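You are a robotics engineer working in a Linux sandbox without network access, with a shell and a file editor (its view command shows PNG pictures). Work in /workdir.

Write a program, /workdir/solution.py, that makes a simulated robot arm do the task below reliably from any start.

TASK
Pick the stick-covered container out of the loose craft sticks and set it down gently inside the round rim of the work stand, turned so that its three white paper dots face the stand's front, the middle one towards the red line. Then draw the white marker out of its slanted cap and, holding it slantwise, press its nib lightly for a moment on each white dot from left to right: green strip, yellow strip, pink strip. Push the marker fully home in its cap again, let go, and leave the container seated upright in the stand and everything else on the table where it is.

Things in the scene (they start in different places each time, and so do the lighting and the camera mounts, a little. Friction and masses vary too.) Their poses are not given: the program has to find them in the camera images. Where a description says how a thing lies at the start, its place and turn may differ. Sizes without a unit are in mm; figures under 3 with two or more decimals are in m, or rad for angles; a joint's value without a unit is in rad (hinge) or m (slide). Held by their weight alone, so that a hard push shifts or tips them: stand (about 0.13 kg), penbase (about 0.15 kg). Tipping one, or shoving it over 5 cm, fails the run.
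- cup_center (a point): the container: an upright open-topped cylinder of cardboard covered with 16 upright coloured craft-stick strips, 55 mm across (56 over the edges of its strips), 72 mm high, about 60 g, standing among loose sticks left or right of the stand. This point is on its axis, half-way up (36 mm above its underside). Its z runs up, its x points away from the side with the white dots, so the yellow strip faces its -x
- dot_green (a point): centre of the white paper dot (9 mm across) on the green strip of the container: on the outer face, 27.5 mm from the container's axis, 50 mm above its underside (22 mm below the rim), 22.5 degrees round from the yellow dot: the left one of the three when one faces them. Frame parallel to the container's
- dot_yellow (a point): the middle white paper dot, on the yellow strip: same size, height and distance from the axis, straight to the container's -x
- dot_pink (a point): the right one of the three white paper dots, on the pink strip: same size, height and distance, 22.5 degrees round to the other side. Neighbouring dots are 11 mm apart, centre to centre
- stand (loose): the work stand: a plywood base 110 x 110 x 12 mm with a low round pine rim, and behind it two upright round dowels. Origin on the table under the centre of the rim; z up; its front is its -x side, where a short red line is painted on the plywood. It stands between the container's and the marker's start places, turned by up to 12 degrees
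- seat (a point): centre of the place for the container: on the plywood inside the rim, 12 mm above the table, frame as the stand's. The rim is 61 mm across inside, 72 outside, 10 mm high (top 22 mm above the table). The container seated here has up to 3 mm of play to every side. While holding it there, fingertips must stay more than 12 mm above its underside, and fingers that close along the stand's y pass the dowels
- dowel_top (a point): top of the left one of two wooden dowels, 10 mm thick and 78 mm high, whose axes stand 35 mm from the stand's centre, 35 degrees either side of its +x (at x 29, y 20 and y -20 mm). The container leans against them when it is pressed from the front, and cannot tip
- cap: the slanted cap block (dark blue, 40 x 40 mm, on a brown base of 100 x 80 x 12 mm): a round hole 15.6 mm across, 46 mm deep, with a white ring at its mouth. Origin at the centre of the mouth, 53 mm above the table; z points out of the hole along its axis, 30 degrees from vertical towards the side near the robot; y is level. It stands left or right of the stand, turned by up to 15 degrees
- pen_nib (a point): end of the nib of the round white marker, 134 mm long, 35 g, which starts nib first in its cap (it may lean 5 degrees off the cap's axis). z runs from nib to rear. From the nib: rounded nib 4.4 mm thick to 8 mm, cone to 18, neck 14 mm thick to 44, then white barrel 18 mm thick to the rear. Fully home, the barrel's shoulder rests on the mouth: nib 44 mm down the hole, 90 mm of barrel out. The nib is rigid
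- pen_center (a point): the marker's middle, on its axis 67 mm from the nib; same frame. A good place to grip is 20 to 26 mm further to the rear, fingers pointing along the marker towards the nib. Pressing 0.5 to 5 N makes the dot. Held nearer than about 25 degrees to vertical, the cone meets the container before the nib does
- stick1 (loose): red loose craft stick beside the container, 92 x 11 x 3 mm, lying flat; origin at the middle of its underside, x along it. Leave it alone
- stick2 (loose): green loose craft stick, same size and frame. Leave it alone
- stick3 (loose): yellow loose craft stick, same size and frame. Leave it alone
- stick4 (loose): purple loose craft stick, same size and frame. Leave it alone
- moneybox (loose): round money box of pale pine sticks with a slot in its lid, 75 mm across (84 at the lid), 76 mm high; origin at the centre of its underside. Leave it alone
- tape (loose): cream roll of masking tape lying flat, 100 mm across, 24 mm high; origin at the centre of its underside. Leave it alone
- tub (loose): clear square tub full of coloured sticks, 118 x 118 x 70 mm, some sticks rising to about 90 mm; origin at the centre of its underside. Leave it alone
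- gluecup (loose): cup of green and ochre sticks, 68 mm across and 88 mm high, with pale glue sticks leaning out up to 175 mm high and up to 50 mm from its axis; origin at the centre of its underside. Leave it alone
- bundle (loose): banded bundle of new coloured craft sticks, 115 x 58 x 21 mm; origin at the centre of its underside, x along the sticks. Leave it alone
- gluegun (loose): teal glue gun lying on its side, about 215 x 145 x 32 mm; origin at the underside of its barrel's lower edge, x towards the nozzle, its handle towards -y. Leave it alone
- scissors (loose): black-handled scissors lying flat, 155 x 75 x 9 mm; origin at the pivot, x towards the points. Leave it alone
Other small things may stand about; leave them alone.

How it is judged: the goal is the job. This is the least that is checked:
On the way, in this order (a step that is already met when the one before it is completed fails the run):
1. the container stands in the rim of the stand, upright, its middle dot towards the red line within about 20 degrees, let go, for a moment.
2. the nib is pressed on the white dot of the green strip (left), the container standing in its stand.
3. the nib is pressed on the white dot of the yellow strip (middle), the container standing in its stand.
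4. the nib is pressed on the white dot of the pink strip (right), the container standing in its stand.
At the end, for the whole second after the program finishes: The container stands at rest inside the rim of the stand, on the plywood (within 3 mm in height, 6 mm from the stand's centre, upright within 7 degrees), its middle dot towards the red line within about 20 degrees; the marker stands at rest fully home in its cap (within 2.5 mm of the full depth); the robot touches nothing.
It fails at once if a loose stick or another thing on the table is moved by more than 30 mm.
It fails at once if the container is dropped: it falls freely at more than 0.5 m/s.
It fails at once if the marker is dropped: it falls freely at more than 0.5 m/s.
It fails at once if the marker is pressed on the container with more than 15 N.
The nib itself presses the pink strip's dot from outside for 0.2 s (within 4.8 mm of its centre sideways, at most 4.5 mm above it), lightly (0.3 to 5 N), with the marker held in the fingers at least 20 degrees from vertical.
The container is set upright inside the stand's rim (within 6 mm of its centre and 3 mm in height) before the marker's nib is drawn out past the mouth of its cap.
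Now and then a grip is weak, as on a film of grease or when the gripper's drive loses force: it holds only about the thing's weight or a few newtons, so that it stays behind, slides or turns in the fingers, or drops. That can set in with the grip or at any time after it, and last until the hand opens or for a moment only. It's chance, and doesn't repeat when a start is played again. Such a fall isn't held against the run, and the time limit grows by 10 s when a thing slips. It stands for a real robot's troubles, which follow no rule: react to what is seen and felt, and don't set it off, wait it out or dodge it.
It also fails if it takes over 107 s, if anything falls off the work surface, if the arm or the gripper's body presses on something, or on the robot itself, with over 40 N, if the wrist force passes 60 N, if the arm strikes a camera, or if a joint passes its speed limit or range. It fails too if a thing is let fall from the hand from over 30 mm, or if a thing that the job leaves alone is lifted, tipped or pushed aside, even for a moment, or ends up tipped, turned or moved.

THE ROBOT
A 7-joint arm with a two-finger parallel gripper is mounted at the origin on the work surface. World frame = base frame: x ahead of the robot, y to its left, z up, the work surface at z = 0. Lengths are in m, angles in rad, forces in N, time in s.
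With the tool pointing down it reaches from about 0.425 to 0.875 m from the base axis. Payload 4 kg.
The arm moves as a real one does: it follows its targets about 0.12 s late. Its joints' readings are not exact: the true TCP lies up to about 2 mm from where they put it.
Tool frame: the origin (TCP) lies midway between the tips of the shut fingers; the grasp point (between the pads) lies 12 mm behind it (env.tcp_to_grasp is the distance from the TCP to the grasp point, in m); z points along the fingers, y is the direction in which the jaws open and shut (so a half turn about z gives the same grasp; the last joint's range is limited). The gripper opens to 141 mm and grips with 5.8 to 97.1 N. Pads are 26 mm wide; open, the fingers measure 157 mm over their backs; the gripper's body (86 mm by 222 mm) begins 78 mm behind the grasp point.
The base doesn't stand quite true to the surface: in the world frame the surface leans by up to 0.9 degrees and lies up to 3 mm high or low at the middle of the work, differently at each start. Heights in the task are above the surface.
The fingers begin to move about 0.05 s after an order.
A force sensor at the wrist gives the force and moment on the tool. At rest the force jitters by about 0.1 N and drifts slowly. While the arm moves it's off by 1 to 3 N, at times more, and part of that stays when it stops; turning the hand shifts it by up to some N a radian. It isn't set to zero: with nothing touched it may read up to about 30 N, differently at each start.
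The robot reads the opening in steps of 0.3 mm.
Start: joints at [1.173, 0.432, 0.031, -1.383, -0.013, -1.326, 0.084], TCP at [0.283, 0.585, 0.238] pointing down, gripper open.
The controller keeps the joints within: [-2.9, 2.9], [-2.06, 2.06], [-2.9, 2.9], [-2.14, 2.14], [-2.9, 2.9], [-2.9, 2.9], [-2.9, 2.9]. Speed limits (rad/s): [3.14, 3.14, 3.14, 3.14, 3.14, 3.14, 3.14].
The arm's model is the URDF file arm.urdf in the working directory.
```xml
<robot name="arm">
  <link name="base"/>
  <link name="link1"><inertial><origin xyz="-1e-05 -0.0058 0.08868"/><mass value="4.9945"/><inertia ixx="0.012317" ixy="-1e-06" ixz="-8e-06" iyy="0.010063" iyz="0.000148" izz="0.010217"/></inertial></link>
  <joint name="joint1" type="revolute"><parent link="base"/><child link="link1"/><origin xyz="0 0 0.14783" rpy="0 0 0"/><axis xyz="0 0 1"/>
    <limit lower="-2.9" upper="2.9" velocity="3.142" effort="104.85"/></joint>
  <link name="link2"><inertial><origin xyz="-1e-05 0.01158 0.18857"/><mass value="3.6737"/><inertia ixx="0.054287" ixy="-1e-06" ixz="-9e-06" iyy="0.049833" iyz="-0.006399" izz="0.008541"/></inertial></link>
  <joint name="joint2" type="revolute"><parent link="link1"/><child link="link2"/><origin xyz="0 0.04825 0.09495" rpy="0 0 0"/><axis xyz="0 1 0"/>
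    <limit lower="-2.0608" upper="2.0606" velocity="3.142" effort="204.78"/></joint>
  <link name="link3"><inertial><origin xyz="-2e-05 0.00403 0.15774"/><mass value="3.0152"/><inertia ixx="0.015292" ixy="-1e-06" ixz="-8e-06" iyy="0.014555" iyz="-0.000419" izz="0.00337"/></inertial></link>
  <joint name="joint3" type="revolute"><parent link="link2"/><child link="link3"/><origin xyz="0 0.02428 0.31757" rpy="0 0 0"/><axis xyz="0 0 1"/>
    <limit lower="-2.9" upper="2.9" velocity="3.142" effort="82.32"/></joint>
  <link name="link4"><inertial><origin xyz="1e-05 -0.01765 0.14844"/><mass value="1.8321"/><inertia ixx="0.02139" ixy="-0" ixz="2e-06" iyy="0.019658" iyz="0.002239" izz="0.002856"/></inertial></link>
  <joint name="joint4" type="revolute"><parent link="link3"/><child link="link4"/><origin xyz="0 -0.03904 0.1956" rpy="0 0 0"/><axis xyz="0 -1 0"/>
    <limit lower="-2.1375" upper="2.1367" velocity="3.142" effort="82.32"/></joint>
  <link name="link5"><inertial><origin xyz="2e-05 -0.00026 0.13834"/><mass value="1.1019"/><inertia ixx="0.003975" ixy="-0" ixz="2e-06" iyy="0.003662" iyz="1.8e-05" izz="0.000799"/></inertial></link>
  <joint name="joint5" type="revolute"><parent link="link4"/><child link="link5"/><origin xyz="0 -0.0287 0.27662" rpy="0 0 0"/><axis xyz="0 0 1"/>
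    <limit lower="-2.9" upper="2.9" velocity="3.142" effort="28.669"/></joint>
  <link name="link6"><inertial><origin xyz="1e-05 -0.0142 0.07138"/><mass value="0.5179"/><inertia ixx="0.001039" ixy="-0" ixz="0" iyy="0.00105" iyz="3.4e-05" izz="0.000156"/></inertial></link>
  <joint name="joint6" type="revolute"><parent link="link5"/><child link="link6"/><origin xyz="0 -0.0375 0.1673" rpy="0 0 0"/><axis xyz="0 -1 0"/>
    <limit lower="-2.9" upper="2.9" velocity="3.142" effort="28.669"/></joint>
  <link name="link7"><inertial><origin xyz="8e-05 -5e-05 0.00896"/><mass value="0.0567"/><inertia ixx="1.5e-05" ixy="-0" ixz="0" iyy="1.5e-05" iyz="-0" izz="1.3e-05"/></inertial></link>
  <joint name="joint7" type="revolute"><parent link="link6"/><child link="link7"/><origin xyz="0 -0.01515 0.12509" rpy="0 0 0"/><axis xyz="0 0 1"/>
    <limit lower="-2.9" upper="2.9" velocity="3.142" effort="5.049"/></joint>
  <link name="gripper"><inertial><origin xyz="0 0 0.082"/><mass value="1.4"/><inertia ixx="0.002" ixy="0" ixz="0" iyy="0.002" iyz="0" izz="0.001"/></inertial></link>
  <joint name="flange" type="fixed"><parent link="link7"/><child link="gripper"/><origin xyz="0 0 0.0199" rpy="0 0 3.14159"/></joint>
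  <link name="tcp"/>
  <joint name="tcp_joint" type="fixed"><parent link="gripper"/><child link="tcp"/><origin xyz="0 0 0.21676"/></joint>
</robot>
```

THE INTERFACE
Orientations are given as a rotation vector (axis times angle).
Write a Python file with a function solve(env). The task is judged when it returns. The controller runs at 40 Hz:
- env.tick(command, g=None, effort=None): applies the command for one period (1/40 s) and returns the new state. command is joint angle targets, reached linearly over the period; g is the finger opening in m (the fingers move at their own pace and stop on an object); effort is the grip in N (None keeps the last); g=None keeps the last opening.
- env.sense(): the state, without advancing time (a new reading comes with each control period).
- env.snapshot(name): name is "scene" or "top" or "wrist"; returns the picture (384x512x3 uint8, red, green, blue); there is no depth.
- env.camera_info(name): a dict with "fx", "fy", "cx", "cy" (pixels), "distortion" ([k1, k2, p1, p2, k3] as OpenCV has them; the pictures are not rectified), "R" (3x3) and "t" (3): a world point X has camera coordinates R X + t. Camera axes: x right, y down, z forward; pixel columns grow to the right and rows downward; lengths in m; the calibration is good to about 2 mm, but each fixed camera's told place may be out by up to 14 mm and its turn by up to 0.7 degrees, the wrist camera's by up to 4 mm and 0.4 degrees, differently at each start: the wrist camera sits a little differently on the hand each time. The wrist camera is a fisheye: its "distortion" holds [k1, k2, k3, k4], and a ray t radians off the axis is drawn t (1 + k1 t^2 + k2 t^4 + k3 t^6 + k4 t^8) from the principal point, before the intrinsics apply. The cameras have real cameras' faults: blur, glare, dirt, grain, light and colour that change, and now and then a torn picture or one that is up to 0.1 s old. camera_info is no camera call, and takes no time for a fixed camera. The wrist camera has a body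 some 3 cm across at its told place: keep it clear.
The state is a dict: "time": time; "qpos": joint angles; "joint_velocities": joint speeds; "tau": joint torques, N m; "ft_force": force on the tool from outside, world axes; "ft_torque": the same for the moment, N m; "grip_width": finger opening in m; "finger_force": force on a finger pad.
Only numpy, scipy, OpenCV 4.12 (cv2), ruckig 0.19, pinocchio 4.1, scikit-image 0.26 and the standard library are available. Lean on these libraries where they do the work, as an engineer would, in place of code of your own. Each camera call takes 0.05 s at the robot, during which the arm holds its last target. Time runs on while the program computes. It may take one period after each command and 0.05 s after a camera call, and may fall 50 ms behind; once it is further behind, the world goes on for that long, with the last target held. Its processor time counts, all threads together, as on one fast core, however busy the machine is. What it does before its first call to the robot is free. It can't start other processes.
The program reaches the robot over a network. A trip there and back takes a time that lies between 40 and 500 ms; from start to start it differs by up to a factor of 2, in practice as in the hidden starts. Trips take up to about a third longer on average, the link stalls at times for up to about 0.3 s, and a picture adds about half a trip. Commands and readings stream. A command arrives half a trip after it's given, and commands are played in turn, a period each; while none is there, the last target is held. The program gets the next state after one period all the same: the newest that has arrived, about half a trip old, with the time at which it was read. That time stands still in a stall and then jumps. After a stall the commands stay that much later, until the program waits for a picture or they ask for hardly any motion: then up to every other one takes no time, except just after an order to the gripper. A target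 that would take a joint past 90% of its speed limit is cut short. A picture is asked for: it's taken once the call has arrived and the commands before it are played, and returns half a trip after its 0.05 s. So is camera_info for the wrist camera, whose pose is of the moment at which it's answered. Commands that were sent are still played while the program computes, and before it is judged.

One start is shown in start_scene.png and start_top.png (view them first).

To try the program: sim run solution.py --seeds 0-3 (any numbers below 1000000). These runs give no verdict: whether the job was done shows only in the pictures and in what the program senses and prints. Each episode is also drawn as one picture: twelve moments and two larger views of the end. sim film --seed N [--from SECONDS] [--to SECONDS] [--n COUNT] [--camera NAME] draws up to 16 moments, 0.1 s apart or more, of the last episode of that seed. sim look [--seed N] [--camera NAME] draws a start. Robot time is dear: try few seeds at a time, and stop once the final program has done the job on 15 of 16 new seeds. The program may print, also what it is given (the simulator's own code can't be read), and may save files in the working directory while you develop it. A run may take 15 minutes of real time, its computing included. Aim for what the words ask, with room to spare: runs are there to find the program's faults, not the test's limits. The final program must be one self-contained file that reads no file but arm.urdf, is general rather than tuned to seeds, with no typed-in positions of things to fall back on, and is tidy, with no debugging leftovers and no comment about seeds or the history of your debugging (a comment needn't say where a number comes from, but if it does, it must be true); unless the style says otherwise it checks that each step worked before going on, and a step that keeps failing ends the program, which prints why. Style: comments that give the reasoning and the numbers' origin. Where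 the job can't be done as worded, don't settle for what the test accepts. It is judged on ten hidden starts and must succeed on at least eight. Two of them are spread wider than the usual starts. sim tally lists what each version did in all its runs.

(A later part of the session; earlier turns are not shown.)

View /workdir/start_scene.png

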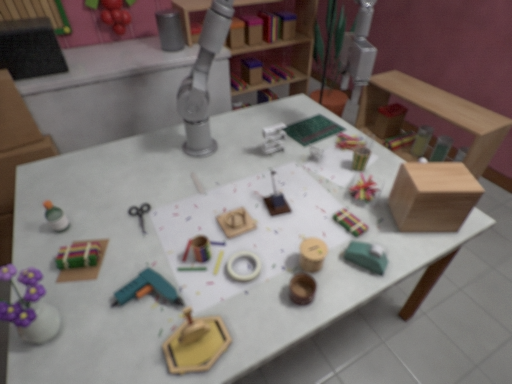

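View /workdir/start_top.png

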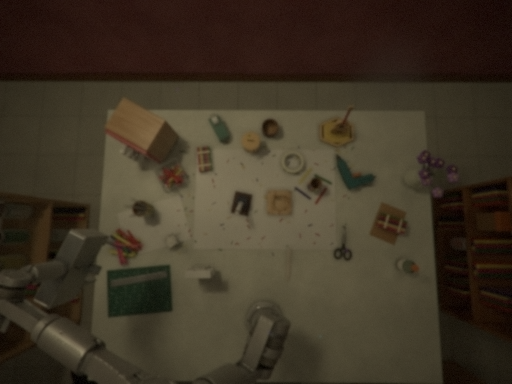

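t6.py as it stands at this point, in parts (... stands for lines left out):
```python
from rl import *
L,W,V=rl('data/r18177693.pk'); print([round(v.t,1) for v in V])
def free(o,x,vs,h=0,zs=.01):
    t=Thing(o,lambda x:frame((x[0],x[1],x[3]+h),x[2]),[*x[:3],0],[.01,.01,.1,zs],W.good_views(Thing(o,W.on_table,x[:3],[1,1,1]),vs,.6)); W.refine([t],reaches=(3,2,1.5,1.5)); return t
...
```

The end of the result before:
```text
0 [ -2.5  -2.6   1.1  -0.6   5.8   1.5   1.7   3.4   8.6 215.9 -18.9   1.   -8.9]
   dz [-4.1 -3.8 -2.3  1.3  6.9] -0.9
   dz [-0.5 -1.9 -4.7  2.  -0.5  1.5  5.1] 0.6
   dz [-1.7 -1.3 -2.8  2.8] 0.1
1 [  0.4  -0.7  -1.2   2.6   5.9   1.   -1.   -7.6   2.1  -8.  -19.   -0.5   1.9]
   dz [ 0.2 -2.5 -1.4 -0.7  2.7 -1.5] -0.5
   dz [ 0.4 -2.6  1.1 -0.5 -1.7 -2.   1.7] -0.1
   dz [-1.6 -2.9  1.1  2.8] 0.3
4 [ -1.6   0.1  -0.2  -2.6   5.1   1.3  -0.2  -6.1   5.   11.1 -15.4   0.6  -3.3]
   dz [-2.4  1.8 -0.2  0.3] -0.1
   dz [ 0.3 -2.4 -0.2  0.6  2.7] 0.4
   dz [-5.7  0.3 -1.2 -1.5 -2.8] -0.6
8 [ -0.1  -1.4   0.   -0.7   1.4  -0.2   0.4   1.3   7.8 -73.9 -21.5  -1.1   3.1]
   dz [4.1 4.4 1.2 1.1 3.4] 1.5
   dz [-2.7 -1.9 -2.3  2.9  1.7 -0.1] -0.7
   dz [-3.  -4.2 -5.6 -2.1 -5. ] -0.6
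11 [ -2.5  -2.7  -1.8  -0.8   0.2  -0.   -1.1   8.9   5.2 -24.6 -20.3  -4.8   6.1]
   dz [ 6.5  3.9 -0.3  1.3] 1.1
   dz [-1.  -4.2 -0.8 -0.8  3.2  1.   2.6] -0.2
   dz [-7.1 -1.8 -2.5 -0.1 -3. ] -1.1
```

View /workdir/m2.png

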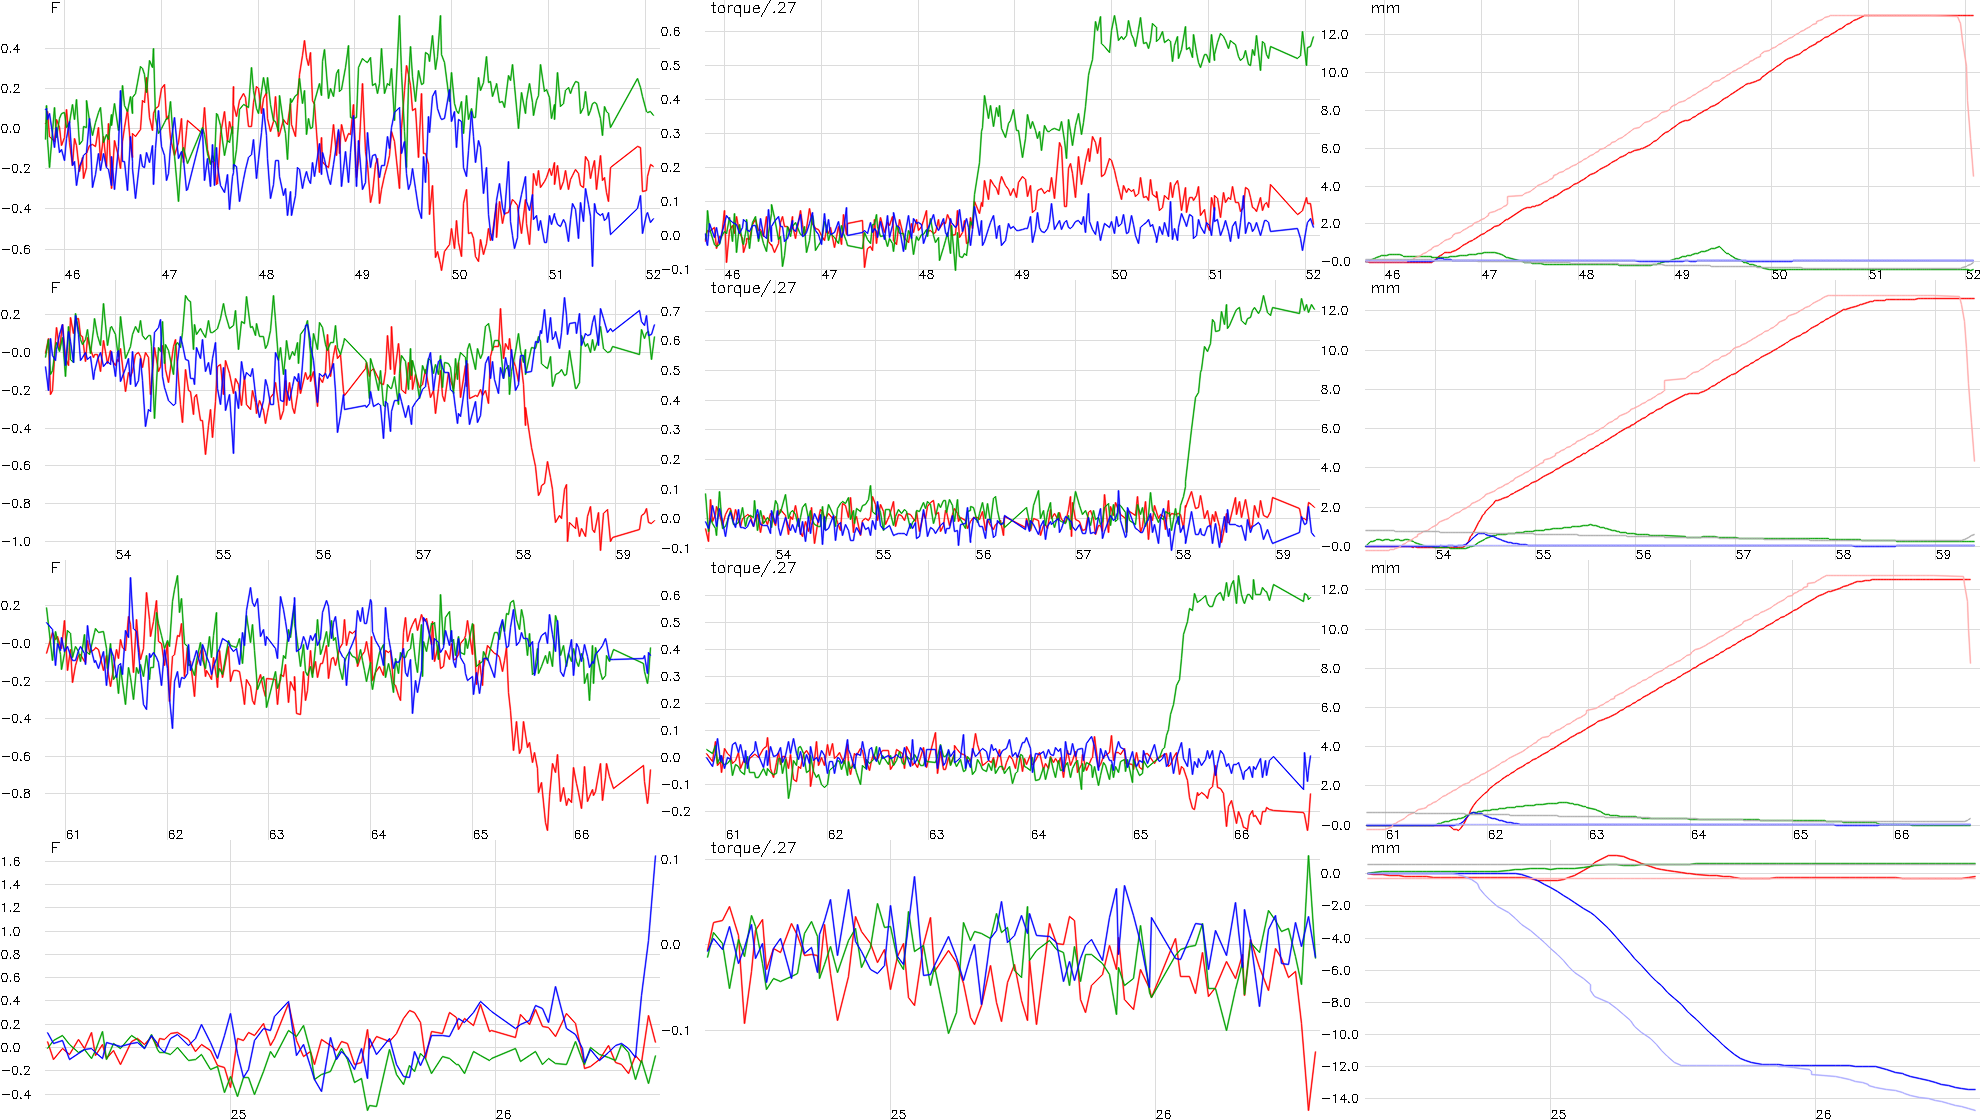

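```bash
cd /workdir; cat > t8.py <<'E'
from rl import *
L,W,V=rl('data/r18177693.pk')
I=[]
for v in (V[14],V[15],V[19]):
    A=inv(W.mount())@frame((-.0005,0,0))@L['pih']; eye=inv(A)[:3,3]
    z,y=np.meshgrid(np.arange(-.006,.070,.0001),np.arange(-.012,.012,.0001))
    im=sample(v.picture,W.project(apply(A,np.dstack([0*z,y,z]))))[...,::-1].copy()
    im=cv2.resize(im,None,fx=2,fy=1)
    for k in range(0,70,5): cv2.line(im,(120+k*20,0),(120+k*20,30),(0,0,255)); cv2.putText(im,str(k),(122+k*20,14),0,.5,(0,0,255))
    I.append(im); print(eye*1e3)
cv2.imwrite('m.png',np.vstack(I))
K=[k[2] for k in L['ticks']]
for a,b,c,d in ((56.8,57.9,58.5,59.3),(64,65.2,65.7,66.6),(74,75.5,76.25,76.4),(25.8,26.4,26.85,27.05)):
    m=lambda key,a,b:np.mean([k[key] for k in K if a<k['time']<b],0)
    print((m('ft_force',c,d)-m('ft_force',a,b))*10,(m('ft_torque',c,d)-m('ft_torque',a,b))*1e3)
print([(round(k['time'],1),round(k['finger_force'],1)) for k in K[::60]])
E
python3 t8.py
```

View /workdir/m.png

```text
[182.1  18.4 177. ]
[182.1  18.4 177. ]
[182.1  18.4 177. ]
[-7.9  0.6  3.4] [  5.  184.5  -3.9]
[-7.4 -0.5  0.3] [-48.4 174.8 -10.3]
[-21.    0.3  94.3] [  7.  759.7  -6.7]
[-6.5  2.4 83.1] [-142.1  220.3  -10.9]
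[(0.3, 0.0), (1.8, 0.0), (3.3, 0.0), (5.1, 0.0), (6.6, 0.0), (8.3, 0.0), (10.0, 0.0), (11.8, 0.0), (13.3, 0.0), (15.6, 0.0), (17.4, 0.0), (19.2, 20.0), (20.9, 20.0), (22.6, 20.0), (24.4, 20.0), (25.9, 20.0), (27.4, 0.0), (29.1, 0.0), (30.6, 0.0), (32.5, 0.0), (33.8, 0.0), (35.5, 0.0), (37.3, 0.0), (39.0, 40.0), (40.5, 40.0), (42.2, 40.0), (43.7, 40.0), (45.5, 40.0), (47.0, 40.0), (48.5, 40.0), (50.0, 40.0), (51.5, 40.0), (53.2, 40.0), (54.7, 40.0), (56.2, 40.0), (57.7, 40.0), (59.5, 40.0), (61.0, 40.0), (62.5, 40.0), (64.0, 40.0), (65.5, 40.0), (67.2, 40.0), (68.7, 40.0), (70.2, 40.0), (72.0, 40.0), (73.5, 40.0), (74.8, 40.0), (76.5, 0.0), (78.0, 0.0)]
```

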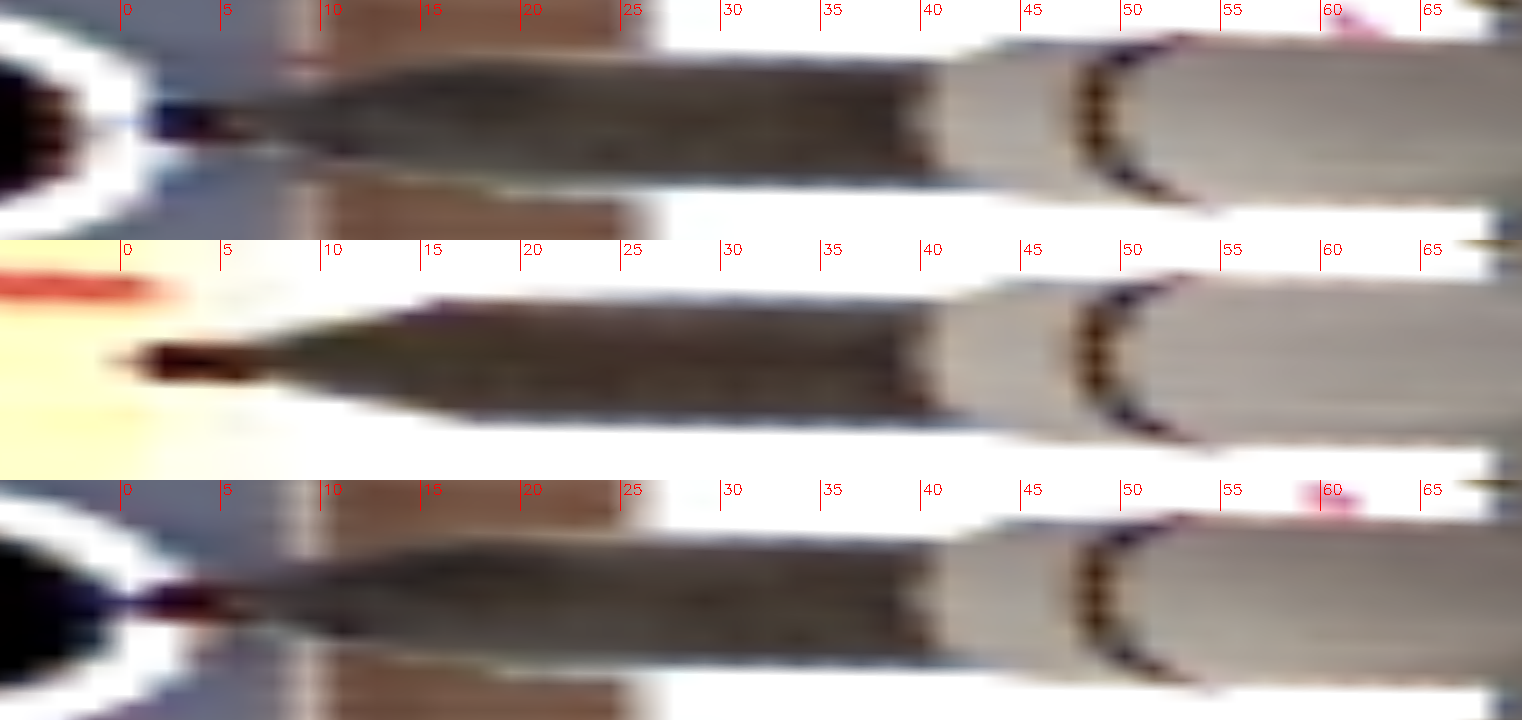

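```bash
cd /workdir; python3 - <<'E'
s=open('solution.py').read()
s=s[:s.index("# ---------------------------------------------------------------- the job")]
def rep(a,b):
    global s
    assert s.count(a)==1,a
    s=s.replace(a,b)
rep('''    """A step cannot be done; the message says why."""
''','''    """A step cannot be done; the message says why."""


class Setback(Exception):
    """A step went wrong in a way that another try may mend."""
''')
rep('''    return pose + np.r_[offset, 0, 0]
''','''    return pose + np.r_[offset, 0, 0]


def slant(T):
    """The angle between a frame's z axis and the vertical."""
    return np.arccos(min(1, abs(T[2, 2])))
''')
rep('''class Arm:
''','''def pose_for(held, target):
    """The hand pose that brings a thing, whose frame in the hand is held, to the target frame.
    The jaws stay level: a thing squeezed between flat pads cannot be rolled against them."""
    H = target @ inv(held)
    yaw = wrist_yaw(np.arctan2(H[0, 1], -H[1, 1]), H[:3, 3])
    return pose_with(held[:3, 3], target[:3, 3], yaw, np.arctan2(H[:3, 2] @ heading(yaw), -H[2, 2]))


def pose_with(point_in_hand, target, yaw, tilt):
    return np.r_[target - apply(hand_frame((0, 0, 0, yaw, tilt)), point_in_hand), yaw, tilt]


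class Arm:
''')
rep('''    def tcp(self):
        return fk(self.state["qpos"])[:3, 3]
''','''    def hand(self):
        return fk(self.state["qpos"])
''')
a=s.index("    def tare(self):"); b=s.index("    def look(self")
s=s[:a]+'''    def tare(self):
        """The force sensor's offset changes with every move, so it is read anew at rest."""
        self.settle(0.001, 0.003)
        self.hold(0.1)
        self.zero = {key: self.recent(key, 6).mean(0) for key in ("ft_force", "ft_torque")}

    def felt(self, key="ft_force", count=3):
        return self.recent(key, count).mean(0) - self.zero[key]

    def creep(self, offset, speed, stop, linger=0.35):
        """Advance steadily by offset; returns True as soon as stop() does. The arm and the
        readings trail the commands by about 0.35 s, so the watch goes on for that long."""
        start, distance, gone, rate = self.pose, norm(offset), 0.0, 0.0
        while gone < distance:
            rate = min(speed, rate + speed / 5)
            gone = min(distance, gone + rate * DT)
            self.step_to(shifted(start, offset * gone / distance))
            if stop():
                return True
        for _ in range(round(linger / DT)):
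            self.tick()
            if stop():
                return True
        return False

    def push(self, target, limit, last, fast=0.015, slow=0.004):
        """Go straight to a target pose until something resists with limit newtons, slowly over
        the last stretch. On contact the target is drawn back to where the hand is, so that the
        commands already given do not go on pressing. Returns whether there was contact."""
        way = (target - self.pose)[:3]
        length = norm(way)
        way, last = way / length, min(last, length)
        touched = (self.creep(way * (length - last), fast, lambda: self.felt() @ way < -limit - 1, linger=0.1)
                   or self.creep(way * last, slow, lambda: self.felt() @ way < -limit))
        if touched:
            self.step_to(shifted(self.pose, way * ((self.hand()[:3, 3] - self.pose[:3]) @ way)))
        return touched

'''+s[b:]
rep("self.opening, self.effort = None, None","self.opening, self.effort, self.zero = None, None, None")
rep("SEAT_HEIGHT, 0.087)]","SEAT_HEIGHT, 0.104)]     # also while it hovers")
rep('''# The strips' colours''','''# Measured: the white barrel reaches its full width 46 mm from the nib, and has a thin dark ring at 54 mm.
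PEN_COLLARS = np.vstack([circle(PEN_RADIUS, z, 36) for z in (0.0462, 0.0533, 0.0555)])


def held_pen_outline(eye):
    """Mostly edges that run across the marker, since only those show it sliding."""
    view = eye / norm(eye)
    side = np.cross((0, 0, 1), view) / norm(view[:2])
    tip = np.array([0, 0, NIB_RADIUS]) + NIB_RADIUS * np.cross(side, view)
    return np.vstack([line(tip - 0.001 * side, tip + 0.001 * side, 0.0004),
                      flanks(eye, NIB_RADIUS, 0.002, 0.007, 0.002, contrast=+1),
                      flanks(eye, 0.0027, 0.009, 0.017, 0.001, end_radius=0.0065, contrast=+1),
                      flanks(eye, 0.007, 0.020, 0.038, 0.005, contrast=+1),
                      PEN_COLLARS[facing(PEN_COLLARS, eye) > 0.75 * norm(view[:2])]])


# The strips' colours''')
rep('''    def search(self, thing, yaws''','''    def try_values(self, thing, ranges):
        """Set some of a thing's unknowns (index: values) to their best-scoring combination."""
        def trial(values):
            thing.x[list(ranges)] = values
            return self.quality(thing)

        trial(max(itertools.product(*ranges.values()), key=trial))

    def search(self, thing, yaws''')
rep("def quality(self, thing, views=None):","def quality(self, thing):")
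rep("for v in views or thing.views] or [0])","for v in thing.views] or [0])")
s+='''# ---------------------------------------------------------------- the job

LOOK_HEIGHT = 0.165     # the fingertips clear the capped marker (136 mm), the tallest thing nearby
CUP_GRIP = 0.050        # fingertips above the container's underside: clear of rim and loose sticks
CARRY_HEIGHT = 0.031    # of its underside: 9 mm over the rim, and low enough to land upright if it slips
PEN_GRIP = 0.076        # from the nib: near the balance point, so that a weak grip lets it turn but little
PEN_IN_HAND = np.radians(40)    # between marker and fingers: the arm cannot reach in along the cap's axis
PRESS = 0.5             # N, the least that makes a dot
FLANGE = 0.21676        # from the TCP back to the flange (URDF), taken as the force sensor's place
DOTS = (("green", -STRIP), ("yellow", 0.0), ("pink", STRIP))
UP = np.array([0.0, 0.0, 1.0])


class Job:
    def __init__(self, env):
        self.env, self.arm = env, Arm(env)
        self.vision = Vision(env.camera_info("wrist"), self.arm.q)
        self.cap = self.stand = self.cup = self.pen = None
        self.held = None            # the frame, in the hand, of the thing it holds
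        self.dots_left = list(DOTS)

    def say(self, text):
        print(f"{self.arm.state['time']:5.1f} s  {text}")

    def run(self):
        self.survey()
        self.seat_cup()
        self.use_pen()
        self.say("done")

    def viewpoint(self, xy, yaw, height=LOOK_HEIGHT):
        """A pose for a picture, as near to the one asked for as the arm's range allows."""
        pose = np.r_[xy[:2], height, 0, 0]
        middle = wrist_yaw(np.arctan2(xy[1], xy[0]), pose)
        pose[3] = np.clip(wrist_yaw(yaw, pose), middle - 2.6, middle + 2.6)
        for _ in range(30):
            if reachable(pose, 0.02):
                break
            pose[:2] *= 1.015 if norm(pose[:2]) < 0.6 else 0.985
        return pose

    def look_from(self, *poses):
        self.arm.move(*poses)
        return self.arm.look()

    def let_go(self, opening, height):
        """Open the fingers and rise straight up."""
        self.arm.grip(opening)
        self.held = None
        self.arm.move(np.r_[self.arm.pose[:2], height, self.arm.pose[3:]], speed=0.25)

    def follow(self, thing, views, spread, outline=None):
        """A fresh fit of a thing on the table that may have shifted by about spread since it
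        was last seen. The old estimate stands if the new pictures show too little."""
        fresh = Thing(outline or thing.outline, thing.place, thing.x, [spread, spread, 10 * spread], views)
        self.vision.refine([fresh], reaches=(3, 2, 1.5))
        if self.vision.quality(fresh) < 0.35:
            further = Thing(fresh.outline, thing.place, thing.x, [0.01, 0.01, 0.1], views)
            self.vision.search(further, thing.x[2] + np.radians(np.arange(-12, 13, 4)), 0.03, 0.0)
            self.vision.refine([further])
            if self.vision.quality(further) > 0.35:
                return further
        return fresh if self.vision.quality(fresh) > 0.15 else thing

    # ------------------------------------------------------------ finding the things

    def survey(self):
        info = self.env.camera_info("top")
        for _ in range(3):      # a picture may be torn
            candidates = overhead_candidates(self.env.snapshot("top"), info)
            if best_layout(candidates):
                break
        for _ in range(3):
            layout = best_layout(candidates)
            if not layout:
                break
            missing = self.identify(layout, self.photograph(layout))
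            if not missing:
                return
            for name in missing:
                self.say(f"the wrist camera finds no {name} at {layout[name].round(2)}")
                candidates[name] = [c for c in candidates[name] if norm(c[1] - layout[name]) > 0]
        raise Failure("the stand, the marker's cap and the container were not all found")

    def photograph(self, layout):
        """Five pictures on the way from cap to container; most show two or three of the things.
        The first is from higher up, so that the hand comes in above the glue sticks (175 mm)."""
        cap, stand, cup = layout["cap"], layout["stand"], layout["cup"]
        side = np.sign(cup[1] - cap[1])
        turn = side * np.radians(80)
        self.arm.opening = 0.12
        return [self.look_from(self.viewpoint(*stop)) for stop in (
            (cap + (-0.02, 0), turn, 0.195), (stand + (0, -0.05 * side), 0), (stand + (0.01, 0.01 * side), -turn),
            (cup + (0, -0.03 * side), -turn), (cup + (0.03, -0.06 * side), 0))]

    def identify(self, layout, views):
        """Fit the three things and calibrate the camera on them; returns those that are not there."""
        vision, things, matches, missing = self.vision, {}, [], []
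        for name, outline, turn, least in (("cap", cap_outline, 25, 0.35), ("stand", stand_outline, 20, 0.18),
                                           ("cup", plain_cup_outline, 0, 0.35)):
            thing = things[name] = Thing(outline, vision.on_table, [*layout[name], 0], [0.05, 0.05, 1])
            thing.views = vision.good_views(thing, views)
            score, frames = vision.search(thing, np.radians(np.arange(-turn, turn + 1, 5)), 0.044, 0.006) \\
                if thing.views else (0, [])
            self.say(f"{name} {score:.2f} views {len(thing.views)}")  #DBG
            if score < least:
                missing.append(name)
            matches += [vision.match(thing, v, 2.5, T) for v, T in zip(thing.views, frames)]
        if missing:
            return missing
        self.cap, self.stand, self.cup = found = list(things.values())
        vision.adjust(matches, [*found, vision])
        for thing in found:
            thing.views = vision.good_views(thing, views, 0.5)
        vision.refine(found, calibrate=True, reaches=(2.5, 2))
        if not self.read_strips(self.cup, cup_outline):
            return ["cup"]
        vision.refine(found, calibrate=True, reaches=(2, 1.5))
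        self.say("found " + ", ".join(f"{name} at {t.x[:2].round(3)} turned {np.degrees(t.x[2]):.0f} deg"
                                      for name, t in things.items()))
        self.say(f"cal {(vision.x * 1e3).round(1)} q {[round(float(vision.quality(t)), 2) for t in found]}")  #DBG
        return []

    def read_strips(self, cup, outline):
        yaw, fit, lead = self.vision.strip_turn(cup)
        self.say(f"strips {np.degrees(yaw):.1f} {fit:.2f} {lead:.2f}")  #DBG
        if fit < 0.5 or lead < 0.08:
            return False
        cup.x[2] = cup.prior[2] = yaw
        cup.outline = outline
        return True

    # ------------------------------------------------------------ the container

    def seat_cup(self):
        for attempt in range(4):
            try:
                self.pick_cup(calibrate=attempt == 0)
                self.place_cup()
            except Setback as reason:
                self.say(reason)
                self.abandon_cup()
            self.find_cup()
            on_stand = inv(self.stand.T) @ self.cup.T
            off, turn = on_stand[:3, 3] - SEAT_HEIGHT * UP, np.arctan2(on_stand[1, 0], on_stand[0, 0])
            self.say(f"container {np.round(off * 1e3, 1)} mm from the seat, turned {np.degrees(turn):.0f} deg, "
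                     f"leaning {np.degrees(slant(on_stand)):.0f} deg")
            # Left on the rim, its middle would be 5 mm high or more.
            if norm(off[:2]) < 0.005 and off[2] < 0.004 and slant(on_stand) < np.radians(5) and abs(turn) < np.radians(12):
                return
        raise Failure("the container could not be seated in the stand")

    def cup_grasp(self, turn=0.0):
        """The jaws close along the container's y: on two flat strips, and later past the dowels."""
        point, axis = apply(self.cup.T, CUP_GRIP * UP), self.cup.T[:3, 2]
        yaw = wrist_yaw(self.cup.x[2] + self.vision.x[10] + turn, point)
        lean = -np.arctan2(axis @ heading(yaw), axis[2])
        for tilt in np.linspace(lean if abs(lean) > np.radians(4) else 0, 0, 4):
            if reachable(np.r_[point, yaw, tilt], 0.02):
                break
        return np.r_[point, yaw, tilt]

    def pick_cup(self, calibrate):
        arm = self.arm
        # Joint 7 stops 15 degrees short of a half turn. A container whose grasp falls into that
        # gap is taken two strips further round and first turned on the spot by that much.
        around = self.cup_grasp()[3] - wrist_yaw(0, self.cup.x)
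        turn = -2 * STRIP * np.sign(around) if self.in_wrist_gap(self.cup_grasp()) else 0.0
        arm.opening = 0.085
        above = shifted(self.cup_grasp(turn), 0.055 * UP)
        self.cup.views.append(self.look_from(above))
        self.vision.refine([self.cap, self.stand, self.cup] if calibrate else [self.cup], calibrate, reaches=(2, 1.5))
        pose = self.cup_grasp(turn)
        pose[3] = above[3] + wrap(pose[3] - above[3])
        arm.move(shifted(pose, 0.035 * UP), pose, speed=0.15)
        self.close_on_cup()
        if turn:
            turned = pose + (0, 0, 0, turn, 0)
            arm.move(shifted(pose, 0.005 * UP), shifted(turned, 0.005 * UP))
            arm.tare()
            arm.push(shifted(turned, -0.001 * UP), 1.2, last=0.002)
            arm.grip(0.072)
            arm.move(pose)
            self.close_on_cup()
        # The pads have now squared the container with the hand.
        self.held = frame((0, 0, CUP_GRIP), self.vision.x[10], roll=np.pi)
        underside = (self.cup.T - self.vision.on_table(self.cup.x))[2, 3]
        arm.move(shifted(pose, max(CARRY_HEIGHT - underside, 0.012) * UP), speed=0.1)
        self.check_cup()

    def close_on_cup(self):
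        self.arm.settle()
        opening = self.arm.grip(0.0, 20)
        if abs(opening - 2 * CUP_RADIUS) > 0.004:
            raise Setback(f"the fingers closed to {opening * 1e3:.0f} mm, not on the container")

    def check_cup(self, still=False):
        """Measure how the container hangs in the hand; returns the picture."""
        view = self.arm.look(still)
        if view.opening < 2 * CUP_RADIUS - 0.006:
            raise Setback("the container has slipped out of the fingers")
        before = self.held

        def held(x):    # shift, turn about its axis, and swing between the pads
            return before @ frame(x[:3] + CUP_GRIP * UP, x[3], x[4]) @ frame(-CUP_GRIP * UP)

        cup = Thing(cup_outline, lambda x: view.hand @ held(x), np.zeros(5), [0.002, 0.001, 0.003, 0.03, 0.015], [view])
        self.vision.refine([cup], reaches=(3, 2, 1.5), wobble=0)
        if self.vision.quality(cup) < 0.45:
            cup.spread[4], cup.x[:] = 0.1, 0
            self.vision.try_values(cup, {2: np.arange(-0.024, 0.007, 0.002), 4: np.radians(np.arange(-24, 25, 4))})
            cup.prior = cup.x.copy()
            self.vision.refine([cup], wobble=0)
        self.say(f"held {(cup.x * 1e3).round(1)} q {self.vision.quality(cup):.2f}")  #DBG
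        if self.vision.quality(cup) > 0.3:      # else the picture is spoilt, and the fingers' word stands
            self.held = held(cup.x)
        if self.held[2, 3] > CUP_GRIP + 0.008:
            raise Setback("the container is sliding out of the fingers")
        return view

    def holding_cup(self, x, y, z):
        return pose_for(self.held, self.stand.T @ frame((x, y, z)))

    def place_cup(self):
        """The container stays low, so it comes in from the front, where there are no dowels."""
        arm = self.arm
        here = apply(inv(self.stand.T), arm.pose[:3])
        if norm(here[:2]) > 0.08:
            ahead = np.clip(norm(self.stand.x[:2]) - 0.45, 0.02, 0.08)
            arm.move(self.holding_cup(-ahead, np.sign(here[1]) * 0.08, CARRY_HEIGHT), speed=0.2)
            self.check_cup()
        for _ in range(3):
            arm.move(self.holding_cup(-0.008, 0, CARRY_HEIGHT), speed=0.12)
            view = self.check_cup(still=True)
            old = self.stand.x  #DBG
            self.stand = self.follow(self.stand, [view], 0.001, filled_stand_outline)
            self.say(f"stand moved {((self.stand.x - old) * 1e3).round(1)} q {self.vision.quality(self.stand):.2f}")  #DBG
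            arm.move(self.holding_cup(0, 0, RIM_HEIGHT + 0.005))
            arm.tare()
            touched = arm.push(self.holding_cup(0, 0, SEAT_HEIGHT - 0.004), 1.2, last=0.007, fast=0.012)
            gap = arm.hand()[2, 3] - self.holding_cup(0, 0, SEAT_HEIGHT)[2]
            self.say(f"touch {touched} gap {gap * 1e3:.1f}")  #DBG
            if gap < 0.0055:
                return self.let_go(0.08, 0.115)
            self.say("the container met the rim")
            arm.move(self.holding_cup(0, 0, CARRY_HEIGHT))
        raise Setback("the container does not go into the rim")

    def abandon_cup(self):
        """Set the container down where it is, if it is still in the fingers, and let go."""
        arm = self.arm
        if self.held is not None and arm.state["grip_width"] > 2 * CUP_RADIUS - 0.006:
            arm.tare()
            table = self.vision.on_table(arm.pose)[2, 3]
            arm.push(np.r_[arm.pose[:2], table + self.held[2, 3] - 0.003, arm.pose[3:]], 1.2, last=0.005)
        self.let_go(0.09, 0.13)

    def find_cup(self):
        """Find the container under the hand, which has just let go of it. It should be in the
        stand, but after a slip it may be on the table, or leaning on the stand's edge or rim."""
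        arm, vision = self.arm, self.vision
        arm.opening = 0.12
        here = arm.pose[:2]
        views = [arm.look()]
        yaw = np.sign(self.cap.x[1] - here[1]) * np.radians(115)    # shows the dots' side, and leads on to the cap
        if abs(arm.pose[3] - yaw) < 1 or abs(arm.pose[3] - yaw) > 3:
            yaw = 0
        height = 0.13 if norm(here - self.cap.x[:2]) > 0.15 else LOOK_HEIGHT
        views.append(self.look_from(self.viewpoint(here + 0.015 * heading(yaw)[:2], yaw, height)))
        if norm(here - self.stand.x[:2]) < 0.12:
            self.stand = self.follow(self.stand, views, 0.002, filled_stand_outline)

        def place(x):   # the mouth's place, the turn, the mouth's rise above a container on the table, the lean
            return (vision.on_table((*x[:2], 0)) @ frame((CUP_HEIGHT + x[3]) * UP, 0, x[4], x[5])
                    @ frame(-CUP_HEIGHT * UP, x[2]))

        cup = Thing(seated_cup_outline, place, [*self.stand.x, SEAT_HEIGHT, 0, 0], [0.01, 0.01, 1, 0.004, 0.02, 0.02], views)
        vision.refine([cup], reaches=(3, 2, 1.5))
        self.say(f"seated q {vision.quality(cup):.2f}")  #DBG
        if vision.quality(cup) < 0.45:
            trials = [Thing(plain_cup_outline, place, [*here, 0, rise, 0, 0], [0.01, 0.01, 1, 0.006, 0.2, 0.2], views)
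                      for rise in (0, 0.006, 0.012, 0.018, 0.024)]
            other = max(trials, key=lambda t: vision.search(t, [0], 0.07, 0.002)[0])
            leans = np.radians(np.arange(-28, 29, 4))
            vision.try_values(other, {4: leans, 5: leans})
            vision.refine([other])
            cup = max(cup, other, key=vision.quality)
        if vision.quality(cup) < 0.3 or not self.read_strips(cup, seated_cup_outline):
            raise Failure("the container is not standing where it was let go")
        vision.refine([cup], reaches=(2, 1.5))
        self.cup = cup

    # ------------------------------------------------------------ the marker

    def use_pen(self):
        """Opening the hand is what ends a weak grip, and a marker in its cap has a known place.
        So after any trouble the marker goes home and is taken anew for the dots that are left."""
        for _ in range(5):
            out = self.find_pen()
            if not self.dots_left and out < 0.002:
                return self.say(f"the marker is home (seen {out * 1e3:.1f} mm from full depth)")
            try:
                self.take_pen()
                self.press_dots()
            except Setback as reason:
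                self.say(reason)
            if self.held is not None:
                self.return_pen()
        raise Failure("the marker keeps slipping or does not go home")

    def find_pen(self):
        """Look at the cap and the marker in it; returns how far the marker is from full depth."""
        arm, vision = self.arm, self.vision
        arm.opening = 0.06
        above = self.viewpoint(self.cap.x[:2] - 0.025 * heading(self.cap.x[2])[:2], self.cap.x[2])
        rise = [np.r_[arm.pose[:2], LOOK_HEIGHT, arm.pose[3:]]] if arm.pose[2] < LOOK_HEIGHT - 0.01 else []
        view = self.look_from(*rise, above)
        untouched = self.pen is None    # then the survey's side views still count, and they show the lean
        views = self.cap.views + [view] if untouched else [view]
        self.cap = cap = self.follow(self.cap, views, 0.003)

        def place(x):   # the lean in the hole's play, and how far out it stands
            return cap.T @ MOUTH @ frame(pitch=x[0], roll=x[1]) @ frame((x[2] - PEN_NECK) * UP)

        # Its weight lays it against the low side of the hole, about 0.03 rad off the axis (measured).
        self.pen = pen = Thing(capped_pen_outline, place, [-0.03, 0, 0],
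                               [0.05, 0.03, 0.0005] if untouched else [0.005, 0.03, 0.005], views)
        vision.refine([pen], reaches=(4, 2.5, 1.5))
        if vision.quality(pen) < 0.3:
            vision.try_values(pen, {1: np.arange(-0.06, 0.07, 0.02), 2: np.arange(0, 0.03, 0.002)})
            pen.prior = pen.x.copy()
            vision.refine([pen])
        self.say(f"cap {cap.x.round(4)} q {vision.quality(cap):.2f} pen {(pen.x * 1e3).round(1)} q {vision.quality(pen):.2f}")  #DBG
        if vision.quality(pen) < 0.2:
            raise Failure("the marker is not in its cap")
        return pen.x[2]

    def take_pen(self):
        arm, pen = self.arm, self.pen
        axis = pen.T[:3, 2]
        yaw = wrist_yaw(np.arctan2(-axis[1], -axis[0]) + self.vision.x[10], self.cap.x)
        grasp = pose_with(-self.env.tcp_to_grasp * UP, apply(pen.T, PEN_GRIP * UP), yaw, slant(pen.T) - PEN_IN_HAND)
        arm.move(shifted(grasp, -0.06 * hand_frame(grasp)[:3, 2]), grasp, speed=0.2)
        arm.settle()
        opening = arm.grip(0.0, 40)
        if abs(opening - 2 * PEN_RADIUS) > 0.003:
            self.let_go(0.06, LOOK_HEIGHT)
            raise Setback(f"the fingers closed to {opening * 1e3:.0f} mm, not on the marker")
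        self.held = inv(arm.hand()) @ pen.T
        arm.move(shifted(grasp, (PEN_NECK + 0.012) * axis), speed=0.07)
        moved = self.check_pen(self.arm.look())
        if moved < 0.005:
            return
        out = apply(inv(self.cap.T @ MOUTH) @ arm.hand(), self.held[:3, 3])[2]
        if np.isinf(moved) or out < 0.002:      # its nib has not left the hole
            arm.tare()
            arm.push(grasp, 3, last=0.004, fast=0.025)
            self.let_go(0.06, LOOK_HEIGHT)
        raise Setback("the marker did not come out with the fingers")

    def check_pen(self, view):
        """Measure how the marker lies in the hand. Returns how far its nib has moved since
        the last check: infinity if it cannot be made out."""
        vision, before = self.vision, self.held
        pivot = -(before[:3, 3] + self.env.tcp_to_grasp * UP) @ before[:3, 2] * UP     # where the pads hold it

        def held(x):    # shift, and turn between the pads
            return before @ frame(pivot, 0, x[3]) @ frame(x[:3] - pivot)

        for again in (False, True):     # one picture may be spoilt
            if again:
                view = self.arm.look()
            if view.opening < 2 * PEN_RADIUS - 0.005:
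                return np.inf
            pen = Thing(held_pen_outline, lambda x: view.hand @ held(x), np.zeros(4), [0.001, 0.001, 0.001, 0.008], [view])
            vision.refine([pen], reaches=(2.5, 1.5, 1.5), wobble=0)
            if vision.quality(pen) < 0.4:
                pen.x[:], pen.spread[2:] = 0, (0.005, 0.05)
                vision.try_values(pen, {2: np.arange(pivot[2] - 0.136, 0.012, 0.002), 3: np.radians(np.arange(-10, 46, 2.5))})
                pen.prior = pen.x.copy()
                vision.refine([pen], reaches=(2, 1.5, 1.5), wobble=0)
            self.say(f"pen held {(pen.x * 1e3).round(1)} q {vision.quality(pen):.2f}")  #DBG
            if vision.quality(pen) > 0.33:
                self.held = held(pen.x)
                return norm((self.held - before)[:3, 3])
        return np.inf

    def press_dots(self):
        if not self.dots_left:
            return
        arm = self.arm
        # The cone needs a slant of 25 degrees. Take 36, or less if the elbow cannot fold that far.
        for lean in np.radians([36, 34, 32, 30, 28]):
            def pointing(point):
                """The pose that puts the centre of the rounded nib at a point of the stand's frame."""
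                return pose_for(self.held, self.stand.T @ frame(point, 0, -lean) @ frame(-NIB_RADIUS * UP))

            if reachable(pointing((-0.05, 0, 0.06)), 0.02):
                break
        # 85 mm clears the cap block; the container is passed at its front.
        side = np.sign(self.cap.x[1] - self.stand.x[1])
        nib = apply(inv(self.stand.T) @ hand_frame(arm.pose), self.held[:3, 3])
        arm.move(shifted(arm.pose, (0.085 - nib[2]) * UP), pointing((-0.05, side * 0.07, 0.085)),
                 pointing((-0.05, 0.01, 0.075)), speed=0.3)
        view = arm.look()
        ring = CUP_RADIUS + NIB_RADIUS
        while self.dots_left:
            self.look_before_press(view)
            name, turn = self.dots_left[0]
            # The first push slides the container back until it rests on both dowels, 2.5 mm behind
            # the seat's centre. The nib goes straight at where the dot will then be.
            cup = apply(inv(self.stand.T), self.cup.T[:3, 3])
            outward = -heading(turn + wrap(self.cup.x[2] - self.stand.x[2]))
            dot = np.array([cup[0], cup[1] / 2, SEAT_HEIGHT + DOT_HEIGHT]) + ring * outward
            arm.move(pointing(dot - (0.008, 0, 0)), pointing(dot - (0.003, 0, 0)), speed=0.08)
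            force = self.press(0.003 + max(0.0025 - cup[0], 0), self.stand.T[:3, :3] @ outward)
            arm.move(pointing(dot - (0.012, 0, 0)), speed=0.08)
            view = arm.look()
            moved = self.check_pen(view)
            # A slippery stand may give way just short of the full force; pushing on would only shove it.
            if moved > 0.002 or force < 0.7 * PRESS:
                raise Setback(f"the press on the {name} dot failed: {force:.2f} N, nib moved {moved * 1e3:.1f} mm in the hand")
            self.say(f"pressed the {name} dot with {force:.2f} N")
            self.dots_left.pop(0)

    def look_before_press(self, view):
        """The picture shows nib, container and stand together, so the arm's errors drop out."""
        if self.check_pen(view) > 0.003:
            raise Setback("the marker has slipped in the fingers")
        old = self.stand.x, self.cup.x  #DBG
        self.stand = self.follow(self.stand, [view], 0.002)
        cup = Thing(seated_cup_outline, lambda x: self.vision.on_table(x) @ frame(SEAT_HEIGHT * UP),
                    self.cup.x[:3], [0.004, 0.003, 0.03], [view])
        self.vision.search(cup, [cup.x[2]], 0.008, 0.0)
        self.vision.refine([cup])
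        if self.vision.quality(cup) > 0.3:
            self.cup = cup
        self.say(f"stand {((self.stand.x - old[0]) * 1e3).round(1)} q {self.vision.quality(self.stand):.2f} cup {((cup.x - old[1][:3]) * 1e3).round(1)} q {self.vision.quality(cup):.2f} rel {(apply(inv(self.stand.T), cup.T[:3, 3]) * 1e3).round(1)}")  #DBG

    def press(self, expected, outward):
        """Push level along the stand's x; the dowels should be felt after the expected distance.
        Returns the force square to the dot that was kept up for 0.3 s. The stand slides at well
        under 1 N, so the force is taken from the wrist's moment: over the 26 cm from sensor to nib
        that resolves 0.03 N, where the force reading wanders by 0.2 N."""
        arm, forward = self.arm, self.stand.T[:3, 0]
        arm.tare()
        lever = hand_frame(arm.pose)[:3, :3] @ (self.held[:3, 3] + FLANGE * UP)

        def force(count):
            moment = arm.felt("ft_torque", count)
            return np.array([moment[1], -moment[0], 0]) / lever[2] @ outward

        start = arm.pose
        arm.creep((expected + 0.002) * forward, 0.003, lambda: force(3) > 0.9 * PRESS)
        for _ in range(3):
            arm.hold(0.55)
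            kept = min(force(6), 2 * force(12) - force(6))      # the last two 0.15 s stretches
            self.say(f"press {kept:.2f} at {(arm.hand()[:3, 3] - start[:3]) @ forward * 1e3:.1f} of {expected * 1e3:.1f}")  #DBG
            if kept >= PRESS or (arm.pose - start)[:3] @ forward > expected + 0.0025:
                break
            arm.creep(0.001 * forward, 0.003, lambda: force(3) > 2 * PRESS, linger=0)
        return kept

    def return_pen(self):
        arm = self.arm
        for attempt in range(3):
            self.check_pen(arm.look(still=False)) if attempt or self.dots_left else None
            if arm.state["grip_width"] < 2 * PEN_RADIUS - 0.005:
                self.say("the marker has fallen out of the fingers")
                break
            before = self.hole_pose(0.012)
            if norm((before - arm.pose)[:3]) > 0.05:
                nib = apply(hand_frame(arm.pose), self.held[:3, 3])
                clear = shifted(arm.pose, max(0.085 - nib[2], 0) * UP - 0.004 * heading(arm.pose[3]))
                beside = shifted(clear, np.sign(self.cap.x[1] - nib[1]) * 0.07 * self.stand.T[:3, 1])
                arm.move(clear, beside, shifted(before, 0.025 * UP), speed=0.3)
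            view = arm.look()
            self.check_pen(view)
            if view.opening < 2 * PEN_RADIUS - 0.005:
                continue
            self.cap = self.follow(self.cap, [view], 0.002)
            arm.move(self.hole_pose(0.005), speed=0.08)
            arm.tare()
            home = self.hole_pose(-PEN_NECK)
            touched = arm.push(self.hole_pose(-PEN_NECK - 0.004), 2.5, last=0.007, fast=0.025)
            short = (arm.hand()[:3, 3] - home[:3]) @ (self.cap.T @ MOUTH)[:3, 2]
            self.say(f"home {touched} short {short * 1e3:.1f}")  #DBG
            if short < 0.015:       # deep enough to stay in; the next look tells whether it is home
                break
            self.say(f"the marker stuck {short * 1e3:.0f} mm short of home")
            arm.move(self.hole_pose(0.014), speed=0.07)
        else:
            raise Failure("the marker does not go into its cap")
        self.let_go(0.06, LOOK_HEIGHT)

    def hole_pose(self, out):
        """The pose that lays the held marker on the hole's axis, its nib so far out of the mouth."""
        return pose_for(self.held, self.cap.T @ MOUTH @ frame(out * UP))


def solve(env):
    try:
        Job(env).run()
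    except Failure as reason:
        print(f"Stopped: {reason}")
'''
rep('''        around = self.cup_grasp()[3] - wrist_yaw(0, self.cup.x)
        turn = -2 * STRIP * np.sign(around) if self.in_wrist_gap(self.cup_grasp()) else 0.0
''','''        around = self.cup_grasp()[3] - wrist_middle(self.cup.x)
        turn = -2 * STRIP * np.sign(around) if abs(around) > JOINT_RANGE[6] - 0.07 else 0.0
''')
a=s.index("def wrist_yaw"); b=s.index("def pose_for")
s=s[:a]+'''def wrist_middle(position):
    """The hand's heading when joint 7 is at zero. The arm's plane passes 48 mm to the side of
    the base axis (URDF)."""
    return np.arctan2(position[1], position[0]) + np.arcsin(0.048 / norm(position[:2]))


def wrist_yaw(yaw, position):
    """A heading, give or take full turns, as near as can be to the middle of joint 7's range."""
    return wrist_middle(position) + wrap(yaw - wrist_middle(position))


'''+s[b:]
rep("middle = wrist_yaw(np.arctan2(xy[1], xy[0]), pose)","middle = wrist_middle(pose)")
open('solution.py','w').write(s)
E
cat > t9.py <<'E'
from rl import *
L,W,V=rl('data/r18177693.pk')
class A:
    state={'time':0}
j=Job.__new__(Job); j.arm=A; j.vision=W; j.env=type('E',(),dict(tcp_to_grasp=.0115))
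j.held=L['pih']
for v in V[14:20]:
    A.look=lambda *a:v
    print(j.check_pen(v)*1e3)
import time
for d,p in ((.003,0),(.006,0),(.02,0),(0,.05),(0,.3),(.02,.3)):
    j.held=L['pih']@frame((0,0,.087),0,-p)@frame((0,0,d-.087)); t=time.time(); print(d,p,j.check_pen(V[15])*1e3,(j.held-L['pih'])[:3,3]*1e3,time.time()-t)
for d in (0,.004,.007,.015):
  for v in V[7:10]:
    j.held=frame((0,0,CUP_GRIP-d),W.x[10],roll=np.pi); A.look=lambda *a:v; j.check_cup()
# false-positive scores
for n,o,turn in (('cap',cap_outline,25),('stand',stand_outline,20),('cup',plain_cup_outline,0)):
    r=[]
    for p in [(.5,-.28),(.52,.03),(.63,.21),(.77,.07),(.72,-.06),(.6,-.12),(.8,.28)]:
        t=Thing(o,W.on_table,[*p,0],[.05,.05,1]); t.views=W.good_views(t,V[:5])
        r.append(round(float(W.search(t,np.radians(np.arange(-turn,turn+1,5)),.044,.006)[0]),2) if t.views else None)
    print(n,r)
E
python3 t9.py
```

```text
  0.0 s  pen held [-0.  -0.1  0.5 32.5] q 0.41
2.913316693984238
  0.0 s  pen held [ 0.1  0.1  0.2 -4.8] q 0.61
0.581722429166968
  0.0 s  pen held [ 0.   0.1  0.2 -2.9] q 0.53
0.3412932010911222
  0.0 s  pen held [ 0.  -0.   0.1 -1. ] q 0.55
0.11365824286707203
  0.0 s  pen held [ 0.1 -0.   0.1 -3.6] q 0.57
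0.4391511055699886
  0.0 s  pen held [ -0.1   0.2   0.4 -27.8] q 0.41
2.330636133836438
  0.0 s  pen held [ 0.5  0.2 -1.2  2.5] q 0.61
0.003 0 1.2261451623978463 [-0.9 -0.2 -1.6] 0.037242889404296875
  0.0 s  pen held [ 1.4  0.3 -1.8 -4. ] q 0.58
0.006 0 2.4935551947978936 [-1.4 -0.3 -4.3] 0.043575286865234375
  0.0 s  pen held [ -0.1   0.1 -19.   14.7] q 0.61
0.02 0 19.043360751184633 [-1.7 -0.1  0.1] 0.9394545555114746
  0.0 s  pen held [-1.3  0.3  1.1  7.4] q 0.60
0 0.05 2.2397335540100367 [ 1.1 -0.3 -2.4] 0.027306318283081055
  0.0 s  pen held [ -0.    0.1   1.  313.2] q 0.61
0 0.3 27.084143855586962 [-1.6 -0.1  0. ] 0.5755620002746582
  0.0 s  pen held [ 0.4  1.2 -1.  -1.3] q 0.41
0.02 0.3 1.6488464654570378 [  1.4  -1.2 -30.2] 0.03244948387145996
  0.0 s  held [-1.   0.8 -1.6  8.2  2.1] q 0.54
  0.0 s  held [-1.3  0.4 -1.3 15.3  4.5] q 0.67
  0.0 s  held [-1.1  0.4 -1.1 17.9 -2.8] q 0.64
  0.0 s  held [-0.7  0.9 -4.7  3.5  3.1] q 0.54
  0.0 s  held [-1.   0.5 -4.7 15.6  3. ] q 0.66
  0.0 s  held [-0.9  0.5 -4.6 17.7 -3. ] q 0.63
  0.0 s  held [ 1.3  0.5  0.8 19.6 10.5] q 0.47
  0.0 s  held [-0.8  0.5 -7.1 15.9  2.5] q 0.66
  0.0 s  held [-0.7  0.5 -7.2 17.5 -2.8] q 0.63
  0.0 s  held [ -1.1   0.8 -16.8   8.3   3. ] q 0.54
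  0.0 s  held [ 2.5  1.4 -2.6 -1.9 16.9] q 0.53
  0.0 s  held [ 2.2  1.3 -3.2  2.5 13.7] q 0.50
cap [0.66, 0.31, 0.32, 0.2, 0.27, 0.08, 0.28]
stand [0.29, 0.53, 0.28, 0.14, 0.28, 0.07, 0.23]
cup [0.25, 0.49, 0.68, 0.25, 0.33, 0.06, 0.32]
```

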